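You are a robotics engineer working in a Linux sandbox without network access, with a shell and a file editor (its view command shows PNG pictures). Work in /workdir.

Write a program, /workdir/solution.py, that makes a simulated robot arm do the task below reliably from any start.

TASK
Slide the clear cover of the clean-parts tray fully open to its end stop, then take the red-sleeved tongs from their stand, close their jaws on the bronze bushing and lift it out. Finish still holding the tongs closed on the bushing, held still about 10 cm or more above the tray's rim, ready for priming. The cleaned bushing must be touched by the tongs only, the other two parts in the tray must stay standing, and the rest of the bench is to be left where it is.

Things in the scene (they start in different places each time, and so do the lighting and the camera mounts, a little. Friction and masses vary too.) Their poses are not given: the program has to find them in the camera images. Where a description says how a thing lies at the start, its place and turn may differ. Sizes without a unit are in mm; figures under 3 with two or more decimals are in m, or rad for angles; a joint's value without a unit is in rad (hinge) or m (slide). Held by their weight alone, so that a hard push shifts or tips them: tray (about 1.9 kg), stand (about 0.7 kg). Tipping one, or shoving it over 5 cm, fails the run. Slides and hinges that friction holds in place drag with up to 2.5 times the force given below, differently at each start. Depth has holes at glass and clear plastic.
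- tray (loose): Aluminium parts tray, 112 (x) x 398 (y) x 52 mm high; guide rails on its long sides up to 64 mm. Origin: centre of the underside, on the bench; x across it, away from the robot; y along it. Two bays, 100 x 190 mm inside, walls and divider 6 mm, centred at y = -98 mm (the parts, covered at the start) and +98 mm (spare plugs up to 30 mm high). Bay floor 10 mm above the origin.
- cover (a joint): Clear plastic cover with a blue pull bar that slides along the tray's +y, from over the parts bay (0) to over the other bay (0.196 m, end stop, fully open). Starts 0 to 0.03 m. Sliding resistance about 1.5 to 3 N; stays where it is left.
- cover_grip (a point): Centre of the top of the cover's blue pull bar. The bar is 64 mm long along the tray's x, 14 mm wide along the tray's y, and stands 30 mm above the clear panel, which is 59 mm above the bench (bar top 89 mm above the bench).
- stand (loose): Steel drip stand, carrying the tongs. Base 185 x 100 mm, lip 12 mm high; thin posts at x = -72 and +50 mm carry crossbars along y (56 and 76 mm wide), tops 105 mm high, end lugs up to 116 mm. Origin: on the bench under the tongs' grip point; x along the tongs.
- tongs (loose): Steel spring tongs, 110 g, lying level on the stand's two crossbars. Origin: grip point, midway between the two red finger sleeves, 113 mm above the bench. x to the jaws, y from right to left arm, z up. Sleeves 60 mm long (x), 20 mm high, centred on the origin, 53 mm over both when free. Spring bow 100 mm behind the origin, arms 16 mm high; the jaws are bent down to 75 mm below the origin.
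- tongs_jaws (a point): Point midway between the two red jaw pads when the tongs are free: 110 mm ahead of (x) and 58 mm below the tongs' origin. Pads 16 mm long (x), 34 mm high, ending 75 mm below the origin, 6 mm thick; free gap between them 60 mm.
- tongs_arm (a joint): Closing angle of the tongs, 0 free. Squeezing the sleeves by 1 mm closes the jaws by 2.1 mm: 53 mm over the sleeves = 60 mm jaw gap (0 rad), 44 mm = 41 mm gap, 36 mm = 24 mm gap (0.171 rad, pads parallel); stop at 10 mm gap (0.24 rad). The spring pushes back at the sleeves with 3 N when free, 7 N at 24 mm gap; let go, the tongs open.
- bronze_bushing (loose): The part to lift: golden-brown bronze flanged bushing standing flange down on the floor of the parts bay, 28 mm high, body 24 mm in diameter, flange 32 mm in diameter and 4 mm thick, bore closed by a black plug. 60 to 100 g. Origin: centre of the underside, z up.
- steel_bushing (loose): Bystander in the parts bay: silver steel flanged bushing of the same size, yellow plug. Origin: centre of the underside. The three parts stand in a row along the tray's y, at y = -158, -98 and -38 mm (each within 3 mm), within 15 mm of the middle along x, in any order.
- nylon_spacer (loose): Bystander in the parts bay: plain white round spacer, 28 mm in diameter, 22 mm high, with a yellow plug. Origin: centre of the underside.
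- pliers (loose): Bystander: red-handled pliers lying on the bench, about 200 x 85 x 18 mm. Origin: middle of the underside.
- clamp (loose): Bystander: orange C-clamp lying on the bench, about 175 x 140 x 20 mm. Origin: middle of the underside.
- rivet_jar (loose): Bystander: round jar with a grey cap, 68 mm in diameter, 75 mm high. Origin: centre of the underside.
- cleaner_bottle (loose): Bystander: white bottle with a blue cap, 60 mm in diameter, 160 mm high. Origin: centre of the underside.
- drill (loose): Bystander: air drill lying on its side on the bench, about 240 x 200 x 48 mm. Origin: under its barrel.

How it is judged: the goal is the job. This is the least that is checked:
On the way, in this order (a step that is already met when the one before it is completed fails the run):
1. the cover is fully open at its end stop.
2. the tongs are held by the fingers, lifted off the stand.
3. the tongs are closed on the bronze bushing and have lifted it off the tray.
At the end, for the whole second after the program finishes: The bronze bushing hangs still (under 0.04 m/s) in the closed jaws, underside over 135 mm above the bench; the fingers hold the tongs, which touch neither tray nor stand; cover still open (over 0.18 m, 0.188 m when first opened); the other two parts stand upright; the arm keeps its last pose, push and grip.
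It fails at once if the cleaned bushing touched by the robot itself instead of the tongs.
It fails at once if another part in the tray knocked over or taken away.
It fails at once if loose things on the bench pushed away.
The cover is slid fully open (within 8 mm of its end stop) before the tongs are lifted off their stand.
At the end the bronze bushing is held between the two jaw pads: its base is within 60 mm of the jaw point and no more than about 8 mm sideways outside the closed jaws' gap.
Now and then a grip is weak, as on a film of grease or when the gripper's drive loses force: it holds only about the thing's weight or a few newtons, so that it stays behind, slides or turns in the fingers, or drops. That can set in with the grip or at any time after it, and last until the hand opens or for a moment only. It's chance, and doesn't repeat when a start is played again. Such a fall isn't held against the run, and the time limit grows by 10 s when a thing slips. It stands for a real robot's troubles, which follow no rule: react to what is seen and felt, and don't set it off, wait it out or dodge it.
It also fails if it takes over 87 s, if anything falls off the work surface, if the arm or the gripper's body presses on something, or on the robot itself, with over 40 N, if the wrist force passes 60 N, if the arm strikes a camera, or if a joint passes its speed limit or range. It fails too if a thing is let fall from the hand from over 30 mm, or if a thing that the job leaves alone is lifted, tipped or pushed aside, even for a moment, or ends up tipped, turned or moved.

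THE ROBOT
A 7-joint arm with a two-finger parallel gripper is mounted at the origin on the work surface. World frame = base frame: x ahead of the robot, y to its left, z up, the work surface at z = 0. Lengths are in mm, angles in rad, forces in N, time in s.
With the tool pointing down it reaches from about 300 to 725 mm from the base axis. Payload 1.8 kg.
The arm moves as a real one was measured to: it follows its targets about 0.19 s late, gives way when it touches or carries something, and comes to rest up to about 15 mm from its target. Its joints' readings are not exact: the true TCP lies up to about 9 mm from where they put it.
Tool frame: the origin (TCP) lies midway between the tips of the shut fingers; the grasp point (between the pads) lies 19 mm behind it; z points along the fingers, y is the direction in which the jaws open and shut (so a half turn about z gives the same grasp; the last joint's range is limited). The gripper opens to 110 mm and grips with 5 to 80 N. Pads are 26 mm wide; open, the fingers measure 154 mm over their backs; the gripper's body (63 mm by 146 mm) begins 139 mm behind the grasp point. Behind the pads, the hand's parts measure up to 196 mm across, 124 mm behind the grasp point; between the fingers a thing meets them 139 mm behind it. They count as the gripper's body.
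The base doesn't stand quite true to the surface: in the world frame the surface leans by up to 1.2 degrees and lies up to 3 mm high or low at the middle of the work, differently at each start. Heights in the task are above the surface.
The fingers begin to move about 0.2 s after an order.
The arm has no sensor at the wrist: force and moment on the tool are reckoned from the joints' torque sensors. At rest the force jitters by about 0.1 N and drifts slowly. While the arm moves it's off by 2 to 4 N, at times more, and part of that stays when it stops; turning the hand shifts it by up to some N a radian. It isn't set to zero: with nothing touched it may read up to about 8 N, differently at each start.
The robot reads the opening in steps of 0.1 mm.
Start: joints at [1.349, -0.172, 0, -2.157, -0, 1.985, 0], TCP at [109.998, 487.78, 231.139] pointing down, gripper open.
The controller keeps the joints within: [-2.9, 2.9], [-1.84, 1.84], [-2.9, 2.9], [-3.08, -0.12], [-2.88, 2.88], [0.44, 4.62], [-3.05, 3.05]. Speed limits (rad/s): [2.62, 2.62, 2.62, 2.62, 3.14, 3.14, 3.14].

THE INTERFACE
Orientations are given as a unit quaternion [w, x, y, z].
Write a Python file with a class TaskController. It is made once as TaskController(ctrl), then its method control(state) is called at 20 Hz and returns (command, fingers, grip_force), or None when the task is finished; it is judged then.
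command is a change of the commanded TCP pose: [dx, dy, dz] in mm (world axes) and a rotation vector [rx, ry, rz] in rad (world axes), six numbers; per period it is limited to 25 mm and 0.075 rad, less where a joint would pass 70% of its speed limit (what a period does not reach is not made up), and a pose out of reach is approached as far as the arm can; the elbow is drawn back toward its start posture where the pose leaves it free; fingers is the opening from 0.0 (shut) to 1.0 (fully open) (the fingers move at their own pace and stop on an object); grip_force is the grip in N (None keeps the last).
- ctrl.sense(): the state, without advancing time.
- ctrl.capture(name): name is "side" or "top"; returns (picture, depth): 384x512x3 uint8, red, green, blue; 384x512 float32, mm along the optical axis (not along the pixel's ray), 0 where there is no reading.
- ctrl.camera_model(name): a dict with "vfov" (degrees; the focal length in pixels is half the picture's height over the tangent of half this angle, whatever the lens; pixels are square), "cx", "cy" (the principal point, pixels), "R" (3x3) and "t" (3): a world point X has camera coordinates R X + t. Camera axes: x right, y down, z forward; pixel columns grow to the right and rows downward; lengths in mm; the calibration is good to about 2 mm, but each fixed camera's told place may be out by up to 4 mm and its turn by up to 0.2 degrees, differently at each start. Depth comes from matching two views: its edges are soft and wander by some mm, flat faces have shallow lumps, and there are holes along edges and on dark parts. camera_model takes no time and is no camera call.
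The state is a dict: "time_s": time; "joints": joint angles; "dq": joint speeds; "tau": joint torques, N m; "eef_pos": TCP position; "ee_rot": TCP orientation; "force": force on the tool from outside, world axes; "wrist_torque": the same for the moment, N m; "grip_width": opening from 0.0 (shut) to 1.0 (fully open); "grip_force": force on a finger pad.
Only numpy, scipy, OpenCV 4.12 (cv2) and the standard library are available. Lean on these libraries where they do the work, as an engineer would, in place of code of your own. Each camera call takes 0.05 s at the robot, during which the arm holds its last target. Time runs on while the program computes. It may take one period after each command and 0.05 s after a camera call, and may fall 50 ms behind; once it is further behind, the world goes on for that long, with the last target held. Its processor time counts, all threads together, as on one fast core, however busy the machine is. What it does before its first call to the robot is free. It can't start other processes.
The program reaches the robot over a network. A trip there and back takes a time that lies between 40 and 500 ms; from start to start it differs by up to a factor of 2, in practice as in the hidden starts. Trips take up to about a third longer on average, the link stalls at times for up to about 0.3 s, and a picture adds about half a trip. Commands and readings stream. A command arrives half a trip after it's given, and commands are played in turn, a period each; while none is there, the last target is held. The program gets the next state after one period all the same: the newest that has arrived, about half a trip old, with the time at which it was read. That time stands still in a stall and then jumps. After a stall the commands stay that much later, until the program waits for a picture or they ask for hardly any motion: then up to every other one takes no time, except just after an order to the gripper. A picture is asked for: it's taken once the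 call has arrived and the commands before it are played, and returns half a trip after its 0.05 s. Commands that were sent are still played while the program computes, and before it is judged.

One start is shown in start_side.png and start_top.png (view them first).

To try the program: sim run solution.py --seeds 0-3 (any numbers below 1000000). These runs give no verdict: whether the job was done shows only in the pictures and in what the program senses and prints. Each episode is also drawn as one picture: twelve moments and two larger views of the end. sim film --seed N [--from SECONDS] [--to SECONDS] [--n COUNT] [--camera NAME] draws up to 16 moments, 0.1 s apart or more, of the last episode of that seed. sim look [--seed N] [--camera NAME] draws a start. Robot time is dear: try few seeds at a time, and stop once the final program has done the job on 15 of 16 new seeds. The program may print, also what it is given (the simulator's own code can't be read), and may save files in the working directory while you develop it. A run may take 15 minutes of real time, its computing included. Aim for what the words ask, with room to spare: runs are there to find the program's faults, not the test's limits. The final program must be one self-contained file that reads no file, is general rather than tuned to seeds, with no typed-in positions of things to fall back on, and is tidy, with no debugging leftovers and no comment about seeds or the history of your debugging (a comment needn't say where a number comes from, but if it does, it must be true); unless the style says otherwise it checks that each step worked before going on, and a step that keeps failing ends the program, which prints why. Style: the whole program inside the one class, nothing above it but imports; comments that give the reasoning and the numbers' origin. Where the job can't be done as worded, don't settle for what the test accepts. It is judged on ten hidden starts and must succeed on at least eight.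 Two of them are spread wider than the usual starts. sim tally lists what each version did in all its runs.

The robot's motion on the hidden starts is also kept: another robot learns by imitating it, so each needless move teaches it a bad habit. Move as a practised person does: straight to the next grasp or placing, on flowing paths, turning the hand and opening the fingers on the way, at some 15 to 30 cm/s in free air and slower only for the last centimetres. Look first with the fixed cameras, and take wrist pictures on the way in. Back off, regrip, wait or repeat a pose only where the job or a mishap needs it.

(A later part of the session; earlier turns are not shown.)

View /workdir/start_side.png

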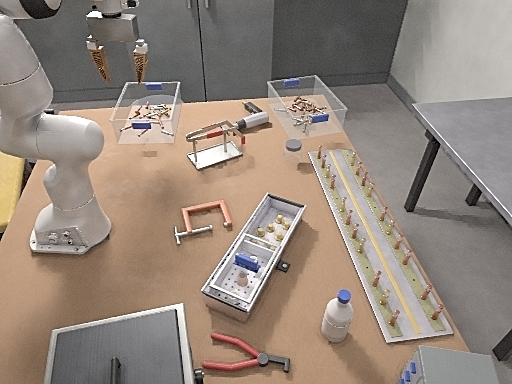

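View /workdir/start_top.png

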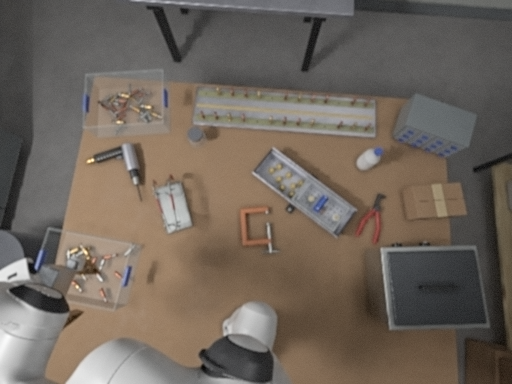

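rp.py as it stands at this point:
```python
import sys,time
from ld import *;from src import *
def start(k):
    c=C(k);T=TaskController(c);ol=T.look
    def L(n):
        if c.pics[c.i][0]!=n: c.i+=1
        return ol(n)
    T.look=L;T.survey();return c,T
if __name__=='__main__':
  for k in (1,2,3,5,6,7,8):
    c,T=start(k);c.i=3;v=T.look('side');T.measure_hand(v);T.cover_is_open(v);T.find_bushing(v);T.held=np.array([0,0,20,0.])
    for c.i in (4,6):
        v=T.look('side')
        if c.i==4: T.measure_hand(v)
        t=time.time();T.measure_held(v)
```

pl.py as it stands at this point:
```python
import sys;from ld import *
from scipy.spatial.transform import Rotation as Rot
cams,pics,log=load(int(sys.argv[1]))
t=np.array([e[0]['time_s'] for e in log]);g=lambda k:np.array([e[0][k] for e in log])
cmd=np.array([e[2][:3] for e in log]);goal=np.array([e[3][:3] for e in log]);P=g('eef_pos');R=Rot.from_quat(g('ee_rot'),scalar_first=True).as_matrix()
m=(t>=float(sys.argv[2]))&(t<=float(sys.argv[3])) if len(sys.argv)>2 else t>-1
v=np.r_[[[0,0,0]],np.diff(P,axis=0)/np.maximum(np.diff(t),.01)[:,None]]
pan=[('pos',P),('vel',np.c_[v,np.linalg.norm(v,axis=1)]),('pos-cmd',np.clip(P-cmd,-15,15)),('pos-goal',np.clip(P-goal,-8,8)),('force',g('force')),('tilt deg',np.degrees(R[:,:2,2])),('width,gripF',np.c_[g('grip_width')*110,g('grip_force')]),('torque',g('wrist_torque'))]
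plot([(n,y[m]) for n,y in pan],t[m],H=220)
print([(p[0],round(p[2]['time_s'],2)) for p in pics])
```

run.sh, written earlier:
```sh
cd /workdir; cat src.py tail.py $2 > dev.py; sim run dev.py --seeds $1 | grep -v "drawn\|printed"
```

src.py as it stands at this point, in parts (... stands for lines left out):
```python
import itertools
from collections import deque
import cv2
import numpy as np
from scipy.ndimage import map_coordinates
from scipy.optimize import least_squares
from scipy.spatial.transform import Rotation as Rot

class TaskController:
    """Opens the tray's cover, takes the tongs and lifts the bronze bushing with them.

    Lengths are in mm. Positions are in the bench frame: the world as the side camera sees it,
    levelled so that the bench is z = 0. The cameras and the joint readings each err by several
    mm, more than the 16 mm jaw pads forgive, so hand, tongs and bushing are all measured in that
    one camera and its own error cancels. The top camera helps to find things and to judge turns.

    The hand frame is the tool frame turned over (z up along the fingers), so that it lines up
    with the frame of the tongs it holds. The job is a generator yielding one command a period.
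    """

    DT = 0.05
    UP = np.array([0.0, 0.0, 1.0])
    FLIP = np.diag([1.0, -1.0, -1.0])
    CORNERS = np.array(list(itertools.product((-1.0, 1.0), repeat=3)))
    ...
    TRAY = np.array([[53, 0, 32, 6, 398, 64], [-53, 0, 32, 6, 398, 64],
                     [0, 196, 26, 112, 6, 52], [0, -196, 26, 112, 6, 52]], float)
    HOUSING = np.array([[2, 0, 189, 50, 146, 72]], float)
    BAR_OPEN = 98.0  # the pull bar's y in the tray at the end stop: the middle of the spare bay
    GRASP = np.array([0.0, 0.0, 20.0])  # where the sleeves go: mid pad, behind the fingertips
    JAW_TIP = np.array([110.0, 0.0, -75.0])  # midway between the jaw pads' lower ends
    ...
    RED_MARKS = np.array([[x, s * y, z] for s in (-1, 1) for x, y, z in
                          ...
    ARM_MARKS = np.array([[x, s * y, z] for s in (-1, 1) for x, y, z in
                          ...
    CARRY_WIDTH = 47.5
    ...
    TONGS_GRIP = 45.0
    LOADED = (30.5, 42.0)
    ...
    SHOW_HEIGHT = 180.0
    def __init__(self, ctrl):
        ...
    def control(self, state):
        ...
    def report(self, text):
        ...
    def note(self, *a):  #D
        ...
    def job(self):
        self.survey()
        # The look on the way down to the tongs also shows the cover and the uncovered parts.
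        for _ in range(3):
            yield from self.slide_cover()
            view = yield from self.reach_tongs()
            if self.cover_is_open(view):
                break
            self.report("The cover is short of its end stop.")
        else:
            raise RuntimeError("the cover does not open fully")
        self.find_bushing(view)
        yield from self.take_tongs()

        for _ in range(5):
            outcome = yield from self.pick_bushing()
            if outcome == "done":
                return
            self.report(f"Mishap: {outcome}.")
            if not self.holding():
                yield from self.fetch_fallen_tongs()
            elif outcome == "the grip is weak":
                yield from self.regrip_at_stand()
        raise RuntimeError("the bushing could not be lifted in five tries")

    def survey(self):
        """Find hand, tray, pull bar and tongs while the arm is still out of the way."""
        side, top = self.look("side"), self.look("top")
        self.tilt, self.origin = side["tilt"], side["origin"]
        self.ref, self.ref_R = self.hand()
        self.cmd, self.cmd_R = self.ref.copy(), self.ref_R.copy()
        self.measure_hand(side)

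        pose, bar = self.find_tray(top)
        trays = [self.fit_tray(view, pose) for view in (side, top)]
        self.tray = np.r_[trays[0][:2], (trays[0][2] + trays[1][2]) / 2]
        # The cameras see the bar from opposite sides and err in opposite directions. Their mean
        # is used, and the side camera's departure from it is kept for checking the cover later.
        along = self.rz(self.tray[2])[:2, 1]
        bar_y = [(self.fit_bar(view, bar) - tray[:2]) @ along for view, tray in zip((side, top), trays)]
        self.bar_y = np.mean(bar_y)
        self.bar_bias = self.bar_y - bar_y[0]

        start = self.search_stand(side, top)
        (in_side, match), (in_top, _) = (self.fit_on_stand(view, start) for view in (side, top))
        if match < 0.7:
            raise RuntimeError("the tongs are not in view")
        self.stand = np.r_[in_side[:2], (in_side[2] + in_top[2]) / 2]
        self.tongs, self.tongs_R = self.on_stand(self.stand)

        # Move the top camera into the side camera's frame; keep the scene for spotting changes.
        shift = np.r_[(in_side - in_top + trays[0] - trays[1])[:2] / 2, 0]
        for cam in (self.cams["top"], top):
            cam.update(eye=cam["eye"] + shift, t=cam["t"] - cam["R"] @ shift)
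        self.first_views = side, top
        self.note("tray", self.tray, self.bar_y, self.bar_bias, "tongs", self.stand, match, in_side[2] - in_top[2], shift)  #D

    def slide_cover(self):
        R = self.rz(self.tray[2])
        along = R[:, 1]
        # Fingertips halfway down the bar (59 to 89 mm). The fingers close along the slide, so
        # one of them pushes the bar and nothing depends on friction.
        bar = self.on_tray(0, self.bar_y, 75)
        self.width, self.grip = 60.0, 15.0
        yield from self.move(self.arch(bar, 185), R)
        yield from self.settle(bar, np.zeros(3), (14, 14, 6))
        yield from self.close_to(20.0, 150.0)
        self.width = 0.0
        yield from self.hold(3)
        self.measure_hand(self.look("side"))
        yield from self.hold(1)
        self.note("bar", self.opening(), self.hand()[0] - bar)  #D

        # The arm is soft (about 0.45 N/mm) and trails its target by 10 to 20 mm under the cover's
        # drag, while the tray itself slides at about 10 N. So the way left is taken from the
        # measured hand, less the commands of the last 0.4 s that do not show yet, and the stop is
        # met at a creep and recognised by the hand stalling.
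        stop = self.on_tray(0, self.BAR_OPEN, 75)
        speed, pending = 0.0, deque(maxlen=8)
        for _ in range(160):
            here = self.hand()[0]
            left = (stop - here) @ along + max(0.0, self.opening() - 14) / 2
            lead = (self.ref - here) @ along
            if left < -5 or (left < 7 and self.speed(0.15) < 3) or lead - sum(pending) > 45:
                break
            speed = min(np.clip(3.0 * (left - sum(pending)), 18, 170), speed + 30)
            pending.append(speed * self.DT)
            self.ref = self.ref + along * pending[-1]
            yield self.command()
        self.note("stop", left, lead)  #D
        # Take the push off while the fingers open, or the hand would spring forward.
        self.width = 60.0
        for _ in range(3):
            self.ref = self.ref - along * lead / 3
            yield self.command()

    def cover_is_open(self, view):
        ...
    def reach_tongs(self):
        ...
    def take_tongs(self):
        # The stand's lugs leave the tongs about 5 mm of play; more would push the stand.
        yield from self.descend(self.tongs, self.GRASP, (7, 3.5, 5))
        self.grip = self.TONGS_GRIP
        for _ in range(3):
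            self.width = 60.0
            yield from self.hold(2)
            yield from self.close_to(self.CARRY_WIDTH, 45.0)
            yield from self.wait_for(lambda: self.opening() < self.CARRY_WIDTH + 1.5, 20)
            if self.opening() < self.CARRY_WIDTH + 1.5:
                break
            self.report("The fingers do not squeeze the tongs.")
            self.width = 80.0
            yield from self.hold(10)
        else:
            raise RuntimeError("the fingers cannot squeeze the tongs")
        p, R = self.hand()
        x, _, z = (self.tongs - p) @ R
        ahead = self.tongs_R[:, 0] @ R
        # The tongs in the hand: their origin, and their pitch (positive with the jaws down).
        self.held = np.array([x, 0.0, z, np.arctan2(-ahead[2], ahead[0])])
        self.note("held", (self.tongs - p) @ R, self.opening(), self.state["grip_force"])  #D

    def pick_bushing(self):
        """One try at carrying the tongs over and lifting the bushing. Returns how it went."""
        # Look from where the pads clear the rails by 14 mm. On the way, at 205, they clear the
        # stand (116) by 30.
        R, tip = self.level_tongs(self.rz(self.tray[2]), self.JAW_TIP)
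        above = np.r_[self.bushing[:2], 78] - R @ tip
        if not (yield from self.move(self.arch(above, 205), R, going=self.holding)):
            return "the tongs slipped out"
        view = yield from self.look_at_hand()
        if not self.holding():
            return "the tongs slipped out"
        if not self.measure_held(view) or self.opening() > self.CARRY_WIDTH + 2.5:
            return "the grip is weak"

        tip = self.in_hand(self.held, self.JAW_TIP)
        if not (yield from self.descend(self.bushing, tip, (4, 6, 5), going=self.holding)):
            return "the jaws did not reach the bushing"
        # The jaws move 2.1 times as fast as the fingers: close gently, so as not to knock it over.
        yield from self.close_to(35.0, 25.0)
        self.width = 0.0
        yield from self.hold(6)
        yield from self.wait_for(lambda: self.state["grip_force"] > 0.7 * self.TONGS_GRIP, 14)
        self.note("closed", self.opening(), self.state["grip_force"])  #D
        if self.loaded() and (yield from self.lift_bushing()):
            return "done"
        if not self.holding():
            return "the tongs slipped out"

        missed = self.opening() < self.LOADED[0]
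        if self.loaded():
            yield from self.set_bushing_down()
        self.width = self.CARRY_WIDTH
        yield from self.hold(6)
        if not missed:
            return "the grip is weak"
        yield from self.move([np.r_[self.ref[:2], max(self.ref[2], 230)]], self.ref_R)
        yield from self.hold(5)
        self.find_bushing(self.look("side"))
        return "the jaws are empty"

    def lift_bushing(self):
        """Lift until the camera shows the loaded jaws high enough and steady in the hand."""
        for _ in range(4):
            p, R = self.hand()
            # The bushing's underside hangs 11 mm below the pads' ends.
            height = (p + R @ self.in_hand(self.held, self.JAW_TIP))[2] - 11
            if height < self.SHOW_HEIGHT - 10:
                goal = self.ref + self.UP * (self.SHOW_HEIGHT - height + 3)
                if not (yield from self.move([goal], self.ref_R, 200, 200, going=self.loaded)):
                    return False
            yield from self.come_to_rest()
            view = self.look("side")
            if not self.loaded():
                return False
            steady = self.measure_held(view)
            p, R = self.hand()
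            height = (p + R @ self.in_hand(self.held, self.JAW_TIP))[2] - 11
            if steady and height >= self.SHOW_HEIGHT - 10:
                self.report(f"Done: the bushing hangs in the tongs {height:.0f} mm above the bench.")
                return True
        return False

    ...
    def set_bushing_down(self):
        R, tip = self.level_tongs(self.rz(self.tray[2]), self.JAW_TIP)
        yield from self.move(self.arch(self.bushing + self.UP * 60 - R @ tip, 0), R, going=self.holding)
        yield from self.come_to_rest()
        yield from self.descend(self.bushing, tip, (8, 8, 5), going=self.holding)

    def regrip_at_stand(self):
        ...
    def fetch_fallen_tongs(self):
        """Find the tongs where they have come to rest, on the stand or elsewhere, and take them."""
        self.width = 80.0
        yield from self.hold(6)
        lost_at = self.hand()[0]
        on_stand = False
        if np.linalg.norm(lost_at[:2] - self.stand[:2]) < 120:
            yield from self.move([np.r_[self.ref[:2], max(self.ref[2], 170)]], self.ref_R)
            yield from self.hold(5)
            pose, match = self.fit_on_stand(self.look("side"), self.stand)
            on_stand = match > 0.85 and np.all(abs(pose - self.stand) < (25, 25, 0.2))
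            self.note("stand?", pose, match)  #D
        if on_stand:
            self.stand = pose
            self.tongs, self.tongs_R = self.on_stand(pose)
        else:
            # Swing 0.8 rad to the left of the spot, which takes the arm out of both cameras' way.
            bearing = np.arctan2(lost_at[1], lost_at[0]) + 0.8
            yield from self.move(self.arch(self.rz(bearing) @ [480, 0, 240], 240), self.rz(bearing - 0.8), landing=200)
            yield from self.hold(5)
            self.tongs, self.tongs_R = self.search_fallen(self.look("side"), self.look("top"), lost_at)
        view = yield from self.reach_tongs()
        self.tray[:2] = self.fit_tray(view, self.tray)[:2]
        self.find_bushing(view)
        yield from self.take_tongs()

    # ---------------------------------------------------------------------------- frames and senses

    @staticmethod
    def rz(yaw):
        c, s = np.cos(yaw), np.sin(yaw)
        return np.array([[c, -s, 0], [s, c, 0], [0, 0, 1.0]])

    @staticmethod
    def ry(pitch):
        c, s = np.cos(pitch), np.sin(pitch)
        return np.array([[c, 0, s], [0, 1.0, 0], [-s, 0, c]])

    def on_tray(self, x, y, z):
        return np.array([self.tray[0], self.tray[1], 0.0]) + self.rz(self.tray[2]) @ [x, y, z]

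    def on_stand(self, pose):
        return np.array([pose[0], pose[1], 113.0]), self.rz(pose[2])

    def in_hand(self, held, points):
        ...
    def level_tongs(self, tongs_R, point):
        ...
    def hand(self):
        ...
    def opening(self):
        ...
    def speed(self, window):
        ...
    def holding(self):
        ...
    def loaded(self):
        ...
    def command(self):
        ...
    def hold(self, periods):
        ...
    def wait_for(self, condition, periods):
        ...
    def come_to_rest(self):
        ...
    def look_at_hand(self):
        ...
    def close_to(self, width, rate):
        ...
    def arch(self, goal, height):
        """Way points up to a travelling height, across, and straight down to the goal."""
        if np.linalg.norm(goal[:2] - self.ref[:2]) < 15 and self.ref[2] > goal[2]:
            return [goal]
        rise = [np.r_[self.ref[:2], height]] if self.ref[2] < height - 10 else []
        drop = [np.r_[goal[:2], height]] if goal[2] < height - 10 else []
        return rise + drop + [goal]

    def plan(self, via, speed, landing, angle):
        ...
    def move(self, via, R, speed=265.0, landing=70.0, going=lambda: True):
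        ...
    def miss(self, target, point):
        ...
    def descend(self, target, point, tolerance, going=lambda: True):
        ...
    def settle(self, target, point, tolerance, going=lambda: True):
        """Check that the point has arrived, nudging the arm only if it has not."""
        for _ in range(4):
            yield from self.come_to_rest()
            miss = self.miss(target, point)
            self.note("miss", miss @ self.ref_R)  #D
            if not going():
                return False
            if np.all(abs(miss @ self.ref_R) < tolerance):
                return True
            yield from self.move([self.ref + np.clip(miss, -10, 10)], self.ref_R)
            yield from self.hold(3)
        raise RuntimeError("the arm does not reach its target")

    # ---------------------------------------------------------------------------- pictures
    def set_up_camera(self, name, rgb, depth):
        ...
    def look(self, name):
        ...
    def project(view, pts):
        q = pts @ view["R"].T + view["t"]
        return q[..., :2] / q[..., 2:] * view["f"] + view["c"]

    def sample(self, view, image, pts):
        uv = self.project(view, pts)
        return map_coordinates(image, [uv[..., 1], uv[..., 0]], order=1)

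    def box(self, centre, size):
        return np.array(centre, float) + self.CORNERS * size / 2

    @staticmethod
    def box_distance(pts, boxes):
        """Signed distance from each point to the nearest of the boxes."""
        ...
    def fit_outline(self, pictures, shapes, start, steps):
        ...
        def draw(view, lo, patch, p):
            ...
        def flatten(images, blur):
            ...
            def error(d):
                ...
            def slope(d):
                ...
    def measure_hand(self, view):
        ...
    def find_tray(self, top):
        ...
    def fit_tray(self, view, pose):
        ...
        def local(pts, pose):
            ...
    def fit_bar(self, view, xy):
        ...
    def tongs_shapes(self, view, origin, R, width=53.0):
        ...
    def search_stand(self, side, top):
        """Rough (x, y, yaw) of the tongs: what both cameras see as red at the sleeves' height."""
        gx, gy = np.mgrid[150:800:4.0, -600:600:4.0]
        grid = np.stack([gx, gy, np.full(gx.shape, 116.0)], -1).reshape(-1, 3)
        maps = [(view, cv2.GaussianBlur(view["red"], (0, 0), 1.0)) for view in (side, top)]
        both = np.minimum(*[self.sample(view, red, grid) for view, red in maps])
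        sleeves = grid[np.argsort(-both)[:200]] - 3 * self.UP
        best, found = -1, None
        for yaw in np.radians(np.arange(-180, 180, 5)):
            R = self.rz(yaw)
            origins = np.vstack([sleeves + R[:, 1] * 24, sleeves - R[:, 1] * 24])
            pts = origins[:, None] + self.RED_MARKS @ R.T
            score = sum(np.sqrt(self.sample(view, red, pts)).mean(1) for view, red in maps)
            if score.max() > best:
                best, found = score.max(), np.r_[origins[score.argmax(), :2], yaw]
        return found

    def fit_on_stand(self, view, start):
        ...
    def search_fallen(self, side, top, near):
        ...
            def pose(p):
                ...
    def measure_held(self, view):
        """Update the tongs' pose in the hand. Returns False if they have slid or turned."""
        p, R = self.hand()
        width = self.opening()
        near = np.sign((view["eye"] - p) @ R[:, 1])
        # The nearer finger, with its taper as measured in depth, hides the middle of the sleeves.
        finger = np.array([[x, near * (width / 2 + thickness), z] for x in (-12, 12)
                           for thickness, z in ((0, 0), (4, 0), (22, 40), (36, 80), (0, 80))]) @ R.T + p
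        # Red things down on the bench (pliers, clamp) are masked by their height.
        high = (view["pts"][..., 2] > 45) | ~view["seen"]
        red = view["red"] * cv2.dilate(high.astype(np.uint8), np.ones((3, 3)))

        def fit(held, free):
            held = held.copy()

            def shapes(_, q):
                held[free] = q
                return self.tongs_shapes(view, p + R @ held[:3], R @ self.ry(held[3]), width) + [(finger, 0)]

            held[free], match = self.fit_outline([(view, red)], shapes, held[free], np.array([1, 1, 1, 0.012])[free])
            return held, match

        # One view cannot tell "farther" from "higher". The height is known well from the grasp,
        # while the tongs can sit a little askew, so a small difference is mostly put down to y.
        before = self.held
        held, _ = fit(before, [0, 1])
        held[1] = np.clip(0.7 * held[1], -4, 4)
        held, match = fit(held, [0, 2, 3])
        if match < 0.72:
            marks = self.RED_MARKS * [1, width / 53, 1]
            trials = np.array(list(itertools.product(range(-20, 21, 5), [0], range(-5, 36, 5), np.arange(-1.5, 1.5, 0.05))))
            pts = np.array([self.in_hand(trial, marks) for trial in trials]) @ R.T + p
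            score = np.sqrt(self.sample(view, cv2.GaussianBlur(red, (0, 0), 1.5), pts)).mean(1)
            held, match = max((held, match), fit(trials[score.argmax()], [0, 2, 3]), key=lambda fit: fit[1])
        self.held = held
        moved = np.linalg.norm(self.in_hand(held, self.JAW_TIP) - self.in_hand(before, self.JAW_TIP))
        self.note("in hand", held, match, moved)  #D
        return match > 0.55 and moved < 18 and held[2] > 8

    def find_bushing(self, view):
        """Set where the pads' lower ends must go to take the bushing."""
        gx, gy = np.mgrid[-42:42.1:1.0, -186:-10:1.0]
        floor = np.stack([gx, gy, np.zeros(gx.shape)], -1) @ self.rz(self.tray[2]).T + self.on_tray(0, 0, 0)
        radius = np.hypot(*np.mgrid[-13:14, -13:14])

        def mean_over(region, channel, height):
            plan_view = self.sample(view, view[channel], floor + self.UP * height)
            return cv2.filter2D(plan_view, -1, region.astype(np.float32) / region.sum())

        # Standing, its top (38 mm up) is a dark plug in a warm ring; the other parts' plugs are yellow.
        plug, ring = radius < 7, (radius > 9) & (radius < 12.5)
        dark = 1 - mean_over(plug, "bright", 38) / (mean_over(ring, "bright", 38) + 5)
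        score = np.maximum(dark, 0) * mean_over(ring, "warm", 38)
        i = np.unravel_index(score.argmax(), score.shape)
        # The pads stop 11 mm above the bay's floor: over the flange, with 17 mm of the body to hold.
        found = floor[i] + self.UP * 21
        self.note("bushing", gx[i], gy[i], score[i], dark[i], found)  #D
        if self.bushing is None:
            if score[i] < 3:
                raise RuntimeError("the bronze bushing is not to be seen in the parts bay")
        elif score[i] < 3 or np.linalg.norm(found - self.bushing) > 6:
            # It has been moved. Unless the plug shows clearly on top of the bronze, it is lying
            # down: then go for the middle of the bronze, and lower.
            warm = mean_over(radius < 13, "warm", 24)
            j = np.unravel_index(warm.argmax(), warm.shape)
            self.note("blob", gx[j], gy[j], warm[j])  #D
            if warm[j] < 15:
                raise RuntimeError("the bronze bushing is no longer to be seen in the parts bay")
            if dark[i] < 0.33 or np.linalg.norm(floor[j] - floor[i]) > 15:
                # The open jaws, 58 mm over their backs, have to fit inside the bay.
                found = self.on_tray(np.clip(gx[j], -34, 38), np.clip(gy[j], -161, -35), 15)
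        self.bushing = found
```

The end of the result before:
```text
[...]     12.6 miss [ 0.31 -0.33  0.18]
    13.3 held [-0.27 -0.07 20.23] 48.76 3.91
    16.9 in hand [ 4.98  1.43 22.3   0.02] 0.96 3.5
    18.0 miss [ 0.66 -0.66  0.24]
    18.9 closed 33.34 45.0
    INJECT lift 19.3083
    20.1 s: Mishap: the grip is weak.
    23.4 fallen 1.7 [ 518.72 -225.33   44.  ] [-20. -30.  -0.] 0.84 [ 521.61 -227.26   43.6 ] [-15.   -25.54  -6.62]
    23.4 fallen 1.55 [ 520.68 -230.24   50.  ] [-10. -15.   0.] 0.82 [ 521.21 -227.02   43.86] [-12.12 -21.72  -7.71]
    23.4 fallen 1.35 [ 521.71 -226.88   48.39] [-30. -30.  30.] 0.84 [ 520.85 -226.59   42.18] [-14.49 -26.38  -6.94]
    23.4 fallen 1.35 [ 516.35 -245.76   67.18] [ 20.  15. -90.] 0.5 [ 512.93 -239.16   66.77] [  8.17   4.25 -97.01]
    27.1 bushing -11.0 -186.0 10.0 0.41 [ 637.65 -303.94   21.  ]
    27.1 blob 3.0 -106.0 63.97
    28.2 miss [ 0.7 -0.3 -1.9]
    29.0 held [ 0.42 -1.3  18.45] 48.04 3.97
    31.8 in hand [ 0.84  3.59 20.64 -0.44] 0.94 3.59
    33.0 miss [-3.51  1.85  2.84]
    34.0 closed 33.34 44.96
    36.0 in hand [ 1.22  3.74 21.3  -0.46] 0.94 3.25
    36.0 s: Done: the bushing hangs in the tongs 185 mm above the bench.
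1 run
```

```bash
cd /workdir; python3 - <<'E'
s=open('src.py').read()
def rep(a,b):
    global s
    assert s.count(a)==1,a
    s=s.replace(a,b)
def cut(a,b,new):
    global s
    i=s.index(a); j=s.index(b,i); s=s[:i]+new+s[j:]
cut("        # The arm is soft (about",'        self.note("stop"','''        # The arm is soft (about 0.45 N/mm) and trails its command under the cover's drag, while the
        # tray itself slides at about 10 N. So the command runs briskly up to the stop's place, and
        # then creeps on until the hand stalls there. Fingers forced apart add to the way left.
        stop = self.on_tray(0, self.BAR_OPEN, 75)
        speed = 0.0
        for _ in range(160):
            here = self.hand()[0]
            left = (stop - here) @ along + max(0.0, self.opening() - 14) / 2
            lead = (self.ref - here) @ along
            ahead = (stop - self.ref) @ along
            if left < -5 or (left < 7 and self.speed(0.15) < 3) or ahead < -45:
                break
            speed = min(np.clip(np.sqrt(2 * 300 * max(ahead, 0)), 20, 170), speed + 30)
            self.ref = self.ref + along * speed * self.DT
            yield self.command()
''')
cut("        start = self.search_stand","        for cam in (self.cams",'''        self.stand, match = self.fit_on_stand(side, self.search_stand(side, top))
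        if match < 0.7:
            raise RuntimeError("the tongs are not in view")
        self.tongs, self.tongs_R = self.on_stand(self.stand)

        # Move the top camera into the side camera's frame; keep the scene for spotting changes.
        shift = np.r_[(trays[0] - trays[1])[:2], 0]
''')
rep(", in_side[2] - in_top[2], shift)",", shift)")
rep("The top camera helps to find things and to judge turns.","The top camera helps to find them in the first place.")
rep("The stand's lugs leave the tongs about 5 mm of play; more would push the stand.","Sideways the stand's lugs leave little play: fingers off centre would push the stand.")
rep('''        both = np.minimum(*[self.sample(view, red, grid) for view, red in maps])
''','''        both = np.minimum(*[self.sample(view, red, grid) for view, red in maps])
        both *= self.sample(side, self.off_bench(side), grid)
''')
cut("        # Red things down on the bench","\n        def fit(held",'''        red = view["red"] * self.off_bench(view)
''')
rep('''    def box(self, centre''','''    @staticmethod
    def off_bench(view):
        """Mask that shuts out red things lying on the bench (pliers, clamp). Thin parts may lack depth."""
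        high = (view["pts"][..., 2] > 45) | ~view["seen"]
        return cv2.dilate(high.astype(np.float32), np.ones((3, 3)))

    def box(self, centre''')
cut("    def find_bushing","        self.bushing = found",'''    def find_bushing(self, view):
        """Set where the pads' lower ends must go to take the bushing."""
        gx, gy = np.mgrid[-48:48.1:1.0, -191:-4:1.0]
        origin, R = self.on_tray(0, 0, 0), self.rz(self.tray[2])
        floor = np.stack([gx, gy, np.zeros(gx.shape)], -1) @ R.T + origin
        eye = (view["eye"] - origin) @ R
        radius = np.hypot(*np.mgrid[-13:14, -13:14])

        def mean_over(region, channel, height):
            plan_view = self.sample(view, view[channel], floor + self.UP * height)
            if channel == "warm":
                # The tray's outside mirrors the tan bench: count only what is seen through the rim.
                share = (60 - height) / (eye[2] - height)
                plan_view *= (abs(gx + (eye[0] - gx) * share) < 50) & (gy + (eye[1] - gy) * share > -191)
            return cv2.filter2D(plan_view, -1, region.astype(np.float32) / region.sum())

        # Standing, its top (38 mm up) is a dark plug in a warm ring; the other parts' plugs are yellow.
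        plug, ring = radius < 7, (radius > 9) & (radius < 12.5)
        dark = 1 - mean_over(plug, "bright", 38) / (mean_over(ring, "bright", 38) + 5)
        score = np.maximum(dark, 0) * mean_over(ring, "warm", 38)
        if self.bushing is None:
            # Untouched, it stands at one of the three described places, 60 mm apart.
            score *= (abs(gx) < 24) & (abs((gy + 188) % 60 - 30) < 11)
        i = np.unravel_index(score.argmax(), score.shape)
        # The pads stop 11 mm above the bay's floor: over the flange, with 17 mm of the body to hold.
        found = floor[i] + self.UP * 21
        self.note("bushing", gx[i], gy[i], score[i], dark[i], found, "second", (score * (np.hypot(gx - gx[i], gy - gy[i]) > 25)).max())  #D
        if self.bushing is None:
            if score[i] < 3:
                raise RuntimeError("the bronze bushing is not to be seen in the parts bay")
        elif score[i] < 3 or np.linalg.norm(found - self.bushing) > 6:
            # It has been moved. Unless the plug shows clearly on top of the bronze, it may be lying
            # down: then go for the middle of the bronze, and lower.
            warm = mean_over(radius < 13, "warm", 24)
            j = np.unravel_index(warm.argmax(), warm.shape)
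            self.note("blob", gx[j], gy[j], warm[j])  #D
            if warm[j] < 15:
                raise RuntimeError("the bronze bushing is no longer to be seen in the parts bay")
            if dark[i] < 0.33 or np.linalg.norm(floor[j] - floor[i]) > 15:
                # The open jaws, 58 mm over their backs, have to fit inside the bay.
                found = self.on_tray(np.clip(gx[j], -34, 38), np.clip(gy[j], -161, -35), 15)
''')
rep('''            if outcome == "done":''','''            if outcome == "done":''')
rep('''        if not self.holding():
            return "the tongs slipped out"

        missed''','''        yield from self.hold(3)
        if not self.holding():
            return "the tongs slipped out"

        missed''')
open('src.py','w').write(s)
E
cat > t7.py <<'E'
from rp import *
for k in (1,2,3,5,6,7,8,10,11,13,14,15):
    c,T=start(k);c.i=5 if k==14 else 3;v=T.look('side');T.cover_is_open(v);T.find_bushing(v)
    if k in (13,15,10):
        c.i={13:7,15:7,10:9}[k];T.find_bushing(T.look('side'))
    if k in (11,13,15):
        c.i={11:4,13:5,15:5}[k];s=T.look('side');t=T.look('top')
        try:T.search_fallen(s,t,np.array([470,-100 if k>11 else 50]))
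        except RuntimeError as e: print(e)
E
python3 t7.py | grep -v "offset\|score"
```

```text
0.6 tray [ 610.56 -172.63    0.07] -82.07 3.12 tongs [506.4  229.68  -0.28] 0.96 [5.63 6.27 0.  ]
11.9 cover 101.11 [ 611.12 -170.03    0.07]
11.9 bushing -15.0 -101.0 8.6 0.47 [ 602.73 -271.79   21.  ] second 0.65
0.6 tray [ 573.64 -109.39   -0.33] -89.93 1.85 tongs [509.31 365.75  -0.33] 0.95 [ 5.66 -7.33  0.  ]
11.8 cover 98.23 [ 573.74 -109.62   -0.33]
11.8 bushing -1.0 -96.0 11.14 0.53 [ 541.65 -200.1    21.  ] second 1.12
0.5 tray [ 602.95 -229.44   -0.19] -84.37 1.28 tongs [526.84 309.31  -0.42] 0.95 [ 0.16 -0.09  0.  ]
12.5 cover 97.65 [ 602.94 -228.89   -0.19]
12.5 bushing -8.0 -161.0 11.46 0.57 [ 564.05 -385.32   21.  ] second 1.42
0.5 tray [581.34 -83.41  -0.08] -88.05 1.95 tongs [491.16 274.34  -0.39] 0.97 [ 0.02 -1.66  0.  ]
11.9 cover 95.04 [582.2  -80.55  -0.08]
11.9 bushing -1.0 -101.0 12.42 0.49 [ 573.08 -181.15   21.  ] second 1.89
0.4 tray [633.78 -61.63  -0.07] -72.9 1.45 tongs [422.22 235.26  -0.7 ] 0.94 [-4.49  5.99  0.  ]
11.3 cover 100.05 [634.09 -62.04  -0.07]
11.3 bushing 12.0 -40.0 7.32 0.42 [ 643.46 -102.74   21.  ] second 1.55
0.6 tray [ 585.5  -112.53    0.08] -90.72 2.95 tongs [419.92 358.65  -0.09] 0.96 [-6.94  2.02  0.  ]
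11.9 cover 98.42 [ 584.95 -113.16    0.08]
11.9 bushing -7.0 -38.0 10.76 0.43 [ 580.83 -151.58   21.  ] second 2.16
0.4 tray [512.48 -41.41  -0.43] -97.18 1.61 tongs [527.22 269.18  -0.41] 0.98 [ 3.14 -1.84  0.  ]
10.7 cover 95.84 [512.82 -41.64  -0.43]
10.7 bushing 13.0 -102.0 13.6 0.49 [ 481.82 -139.68   21.  ] second 2.45
0.6 tray [ 508.15 -194.88   -0.56] -72.92 2.94 tongs [556.22 258.98  -0.14] 0.98 [-0.2 -1.1  0. ]
11.9 cover 96.99 [ 508.2  -195.01   -0.56]
11.9 bushing -5.0 -101.0 13.28 0.54 [ 450.58 -278.11   21.  ] second 0.85
34.6 bushing -16.0 -36.0 6.65 0.21 [ 475.59 -217.12   21.  ] second 3.95
34.6 blob -31.0 -25.0 46.83
0.6 tray [ 620.51 -103.66    0.15] -86.44 2.53 tongs [407.17 322.92   0.31] 0.95 [-7.83 -7.14  0.  ]
11.4 cover 98.64 [ 620.26 -103.46    0.15]
11.4 bushing -10.0 -161.0 9.74 0.5 [ 633.95 -264.19   21.  ] second 0.83
18.8 fallen 1.44 [428.78  -4.    20.  ] [ 60.   0. 180.] 0.86 [425.07  -0.19  19.24] [  65.59   -2.68 -153.28]
18.8 fallen 1.3 [426.39   4.57  20.  ] [ 50.   0. 180.] 0.84 [425.78   0.43  18.61] [  62.57   -1.84 -159.95]
18.8 fallen 1.3 [411.88  20.16  31.18] [ 70. -15. -90.] 0.59 [411.44  18.63  16.32] [ 65.77 -24.11 -90.69]
18.8 fallen 1.27 [406.92   7.88  37.18] [ 80. -15. -90.] 0.67 [408.95   9.43  17.85] [  84.57  -11.49 -100.65]
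the fallen tongs lie on their side or back, where the sleeves cannot be gripped
0.5 tray [588.   -94.19   0.13] -79.88 3.96 tongs [473.95 286.33   0.31] 0.95 [2.09 0.2  0.  ]
11.5 cover 98.27 [587.46 -94.35   0.13]
11.5 bushing 3.0 -38.0 11.95 0.48 [ 595.24 -131.66   21.  ] second 3.14
26.7 bushing 6.0 -54.0 12.51 0.48 [ 600.25 -147.16   21.  ] second 11.47
26.7 blob -5.0 -59.0 64.23
23.4 fallen 1.74 [ 466.17 -112.36   44.  ] [-10. -30.  -0.] 0.84 [ 468.31 -112.07   43.54] [ -8.23 -24.97  -4.79]
23.4 fallen 1.64 [ 474. -112.   44.] [  0. -15.   0.] 0.81 [ 470.47 -111.04   44.  ] [ -8.42 -19.25   6.38]
23.4 fallen 1.55 [ 474. -100.   32.] [ 10.   0. -90.] 0.72 [475.69 -91.88  28.59] [  2.42  -7.26 -98.87]
23.4 fallen 1.54 [ 470.21 -113.45   44.  ] [-20. -30.  -0.] 0.77 [ 468.27 -112.5    43.54] [-16.17 -33.57  -3.51]
0.6 tray [538.71  -3.28   0.07] -92.47 2.14 tongs [428.74 348.07  -0.08] 0.97 [-1.18  0.3   0.  ]
19.2 cover 95.99 [538.65  -3.31   0.07]
19.2 bushing 8.0 -40.0 14.86 0.59 [549.28 -42.7   21.  ] second 1.76
0.5 tray [ 647.36 -117.91   -0.  ] -78.23 2.92 tongs [500.72 237.43  -0.06] 0.98 [7.6  2.48 0.  ]
11.5 cover 96.39 [ 646.99 -117.64   -0.  ]
11.5 bushing 2.0 -98.0 16.2 0.64 [ 648.65 -215.65   21.  ] second 2.32
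27.1 bushing -26.0 -164.0 6.13 0.29 [ 620.42 -281.55   21.  ] second 4.77
27.1 blob 6.0 -107.0 64.0
23.4 fallen 1.69 [ 524.21 -227.45   44.  ] [-20. -30.  -0.] 0.84 [ 521.34 -226.47   42.08] [-15.3  -26.89  -7.09]
23.4 fallen 1.54 [ 520.17 -226.36   44.  ] [-10. -15.   0.] 0.81 [ 521.67 -225.34   42.19] [-13.5  -19.88   0.17]
23.4 fallen 1.34 [ 515.84 -241.88   67.18] [ 20.  15. -90.] 0.48 [ 513.74 -236.27   63.1 ] [ 10.27   4.8  -93.65]
23.4 fallen 1.33 [ 523.7  -224.45   49.59] [-30. -15.  30.] 0.83 [ 522.34 -226.13   43.78] [-16.16 -21.99   0.96]
```

```bash
cd /workdir; python3 - <<'E'
s=open('src.py').read()
def rep(a,b):
    global s
    assert s.count(a)==1,a
    s=s.replace(a,b)
rep('''        for _ in range(5):
            outcome = yield from self.pick_bushing()''','''        for attempt in range(5):
            outcome = yield from self.pick_bushing(retry=attempt > 0)''')
rep("def pick_bushing(self):","def pick_bushing(self, retry):")
rep('''        # stand (116) by 30.
''','''        # stand (116) by 30. After a mishap the bushing is looked for again, with the jaws higher
        # so that they do not hide it.
''')
rep("np.r_[self.bushing[:2], 78] - R @ tip","np.r_[self.bushing[:2], 115 if retry else 78] - R @ tip")
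rep('''            return "the grip is weak"

        tip =''','''            return "the grip is weak"
        if retry:
            self.find_bushing(view)

        tip =''')
i=s.index('        if not missed:'); j=s.index('    def lift_bushing')
s=s[:i]+'        return "the jaws are empty" if missed else "the grip is weak"\n\n'+s[j:]
rep('''        view = yield from self.reach_tongs()
        self.tray[:2] = self.fit_tray(view, self.tray)[:2]
        self.find_bushing(view)
''','''        yield from self.reach_tongs()
''')
rep(" < 15 and self.ref[2] > goal[2]:"," < 10:")
rep("self.move(self.arch(self.bushing + self.UP * 60 - R @ tip, 0), R,","self.move([self.bushing + self.UP * 60 - R @ tip], R,")
rep('''                # The tray's outside mirrors the tan bench: count only what is seen through the rim.
''','''                # The tray's outside mirrors the tan bench: count only what is seen through the
                # rim, and not the tongs' red pads either.
                plan_view *= self.sample(view, view["red"], floor + self.UP * height) < 0.6
''')
open('src.py','w').write(s)
E
python3 t7.py | grep "bushing\|blob"; bash run.sh 17 i3.py | grep -v offset;  bash run.sh 18-19 | grep -v offset; python3 pl.py 18
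```

View /workdir/z.png

```text
11.9 bushing -15.0 -101.0 8.6 0.47 [ 602.73 -271.79   21.  ] second 0.65
11.8 bushing -1.0 -96.0 11.14 0.53 [ 541.65 -200.1    21.  ] second 1.12
12.5 bushing -8.0 -161.0 11.46 0.57 [ 564.05 -385.32   21.  ] second 1.42
11.9 bushing -1.0 -101.0 12.42 0.49 [ 573.08 -181.15   21.  ] second 1.89
11.3 bushing 12.0 -40.0 7.32 0.42 [ 643.46 -102.74   21.  ] second 1.55
11.9 bushing -7.0 -38.0 10.76 0.43 [ 580.83 -151.58   21.  ] second 2.16
10.7 bushing 13.0 -102.0 13.6 0.49 [ 481.82 -139.68   21.  ] second 2.45
11.9 bushing -5.0 -101.0 13.28 0.54 [ 450.58 -278.11   21.  ] second 0.85
34.6 bushing -16.0 -36.0 6.65 0.21 [ 475.59 -217.12   21.  ] second 3.95
34.6 blob -31.0 -25.0 46.83
11.4 bushing -10.0 -161.0 9.74 0.5 [ 633.95 -264.19   21.  ] second 0.83
11.5 bushing 3.0 -38.0 11.95 0.48 [ 595.24 -131.66   21.  ] second 3.14
26.7 bushing 6.0 -54.0 12.51 0.48 [ 600.25 -147.16   21.  ] second 4.4
26.7 blob 11.0 -59.0 31.05
19.2 bushing 8.0 -40.0 14.86 0.59 [549.28 -42.7   21.  ] second 1.76
11.5 bushing 2.0 -98.0 16.2 0.64 [ 648.65 -215.65   21.  ] second 2.32
27.1 bushing -6.0 -142.0 3.51 0.18 [ 640.5  -259.62   21.  ] second 3.16
27.1 blob -9.0 -115.0 35.29
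seed 17: ran (71.08 s, 0.93 s of it while the program computed)
  peaks (forces smoothed over 0.04 s; joint_speed as a share of its limit): {'wrist_N': 7.7, 'joint_speed': 0.59}
    log 16
    0.5 tray score 0.81
    0.5 tray [ 563.44 -105.96    0.38] -83.95 2.37 tongs [486.18 373.91   0.25] 0.95 [ 2.31 -6.91  0.  ]
    5.2 miss [ 1.33 -0.33 -1.2 ]
    5.9 bar 12.63 [ 4.16  4.03 -2.74]
    8.3 stop 1.15 20.02
    11.6 cover 97.92 [ 564.23 -105.17    0.38]
    11.6 bushing 4.0 -40.0 9.48 0.45 [ 582.69 -140.88   21.  ] second 0.73
    12.7 miss [-0.72 -0.28 -1.  ]
    13.4 held [-1.98  1.18 19.48] 48.14 4.04
    17.4 in hand [ 2.23  3.43 21.55  0.02] 0.84 4.13
    18.6 miss [-0.13 -0.99  0.22]
    19.5 closed 33.34 46.14
    INJECT lift 19.8917
    20.5 s: Mishap: the tongs slipped out.
    23.8 fallen 1.66 [ 460.7  -187.26   44.  ] [ 20. -30.   0.] 0.84 [ 458.15 -189.42   45.1 ] [ 17.77 -25.41  -1.73]
    23.8 fallen 1.51 [ 455.07 -191.44   50.  ] [ 10. -30.   0.] 0.82 [ 456.62 -191.22   42.88] [ 20.72 -28.09 -13.7 ]
    23.8 fallen 1.36 [ 456.9  -189.02   48.39] [  0. -30.  30.] 0.83 [ 457.49 -189.7    45.35] [ 16.12 -26.46   0.5 ]
    23.8 fallen 1.35 [ 462.9  -188.59   50.  ] [ 30. -15.   0.] 0.82 [ 459.2  -188.43   45.16] [ 18.19 -23.29   0.99]
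    28.5 miss [-0.06 -0.73 -1.8 ]
    29.3 held [-0.99 -1.32 18.41] 48.24 4.37
    31.9 in hand [-7.7   0.55 18.49 -0.44] 0.8 7.56
    31.9 bushing 10.0 -33.0 9.18 0.44 [ 585.69 -132.16   21.  ] second 5.4
    31.9 blob 6.0 -39.0 30.48
    33.6 miss [-0.44  5.23 -2.05]
    34.5 closed 25.88 44.77
    35.0 s: Mishap: the jaws are empty.
    36.5 in hand [-4.19  0.68 17.37 -0.58] 0.78 18.13
    36.5 s: Mishap: the grip is weak.
    42.0 miss [6.21 0.7  2.85]
    42.6 miss [5.48 2.75 1.36]
    44.3 stand? [483.23 372.17   0.26] 0.95
    48.2 miss [ 7.76  3.23 -1.85]
    49.2 miss [ 1.27  1.1  -2.35]
    50.2 held [ 0.58  1.4  18.26] 48.45 3.95
    54.2 resync [-15.1  -18.99  -1.26]
    54.2 in hand [ 1.66  0.19 18.59  0.01] 0.87 2.27
    54.2 bushing 5.0 -32.0 9.31 0.44 [ 580.67 -133.08   21.  ] second 4.56
    55.8 miss [-2.87  0.31 -5.61]
    56.5 miss [-1.69  0.31 -2.08]
    57.4 closed 25.88 44.98
    57.8 s: Mishap: the jaws are empty.
    59.4 in hand [ 1.97 -2.98 17.78 -0.27] 0.85 36.15
    59.4 s: Mishap: the grip is weak.
    64.4 miss [-4.5   0.07 -3.73]
    66.1 stand? [484.35 378.21   0.28] 0.95
    68.8 miss [ 4.13  1.38 -2.63]
    69.6 held [ 3.5   1.55 17.28] 48.14 4.11
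    69.6 s: Stopped: the bushing could not be lifted in five tries.
1 run
seed 18: ran (22.63 s, 0.2 s of it while the program computed)
  peaks (forces smoothed over 0.04 s; joint_speed as a share of its limit): {'wrist_N': 7.38, 'joint_speed': 0.24}
    log 17
    0.4 tray score 0.8
    0.4 tray [619.35 -22.14  -0.07] -95.01 0.47 tongs [394.3  330.53  -0.18] 0.98 [-2.14 -2.24  0.  ]
    5.1 miss [ 1.79  1.87 -1.55]
    6.0 bar 12.73 [-1.1   6.18 -2.69]
    8.7 stop -5.32 19.87
    11.7 cover 95.94 [617.79 -18.53  -0.07]
    11.7 bushing 9.0 -158.0 11.39 0.56 [ 615.08 -176.76   21.  ] second 1.15
    12.8 miss [ 1.77 -1.68  0.22]
    13.6 held [ 1.5  -1.87 20.26] 48.45 3.88
    17.3 in hand [-0.84  2.73 21.73 -0.02] 0.94 3.98
    18.5 miss [ 0.41 -0.95  0.59]
    19.4 closed 33.34 44.96
    21.3 in hand [ 0.6   1.53 22.3  -0.02] 0.93 2.19
    21.3 s: Done: the bushing hangs in the tongs 185 mm above the bench.
seed 19: ran (22.11 s, 0.14 s of it while the program computed)
  peaks (forces smoothed over 0.04 s; joint_speed as a share of its limit): {'wrist_N': 4.69, 'joint_speed': 0.34}
    log 18
    0.5 tray score 0.79
    0.5 tray [ 628.27 -127.59    0.03] -91.7 1.73 tongs [518.41 209.18  -0.34] 0.98 [-1.98  0.99  0.  ]
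    5.5 miss [ 2.36 -2.07 -0.92]
    6.4 bar 12.94 [ 3.54  3.09 -4.88]
    8.4 stop 1.48 14.25
    11.2 cover 97.52 [ 628.12 -127.66    0.03]
    11.2 bushing 5.0 -158.0 13.53 0.54 [ 637.57 -285.46   21.  ] second 1.39
    12.2 miss [ 0.24 -0.26  0.02]
    13.0 held [-0.34 -0.06 20.07] 48.66 3.91
    16.7 in hand [-0.13  2.53 21.46 -0.03] 0.92 3.24
    17.9 miss [-0.42 -1.35 -0.04]
    18.8 closed 33.34 45.92
    20.7 in hand [ 0.8   1.49 22.39 -0.03] 0.92 2.25
    20.7 s: Done: the bushing hangs in the tongs 186 mm above the bench.
2 run
[('side', 0.21), ('top', 0.46), ('side', 6.33), ('side', 11.17), ('side', 16.72), ('side', 20.74)]
```

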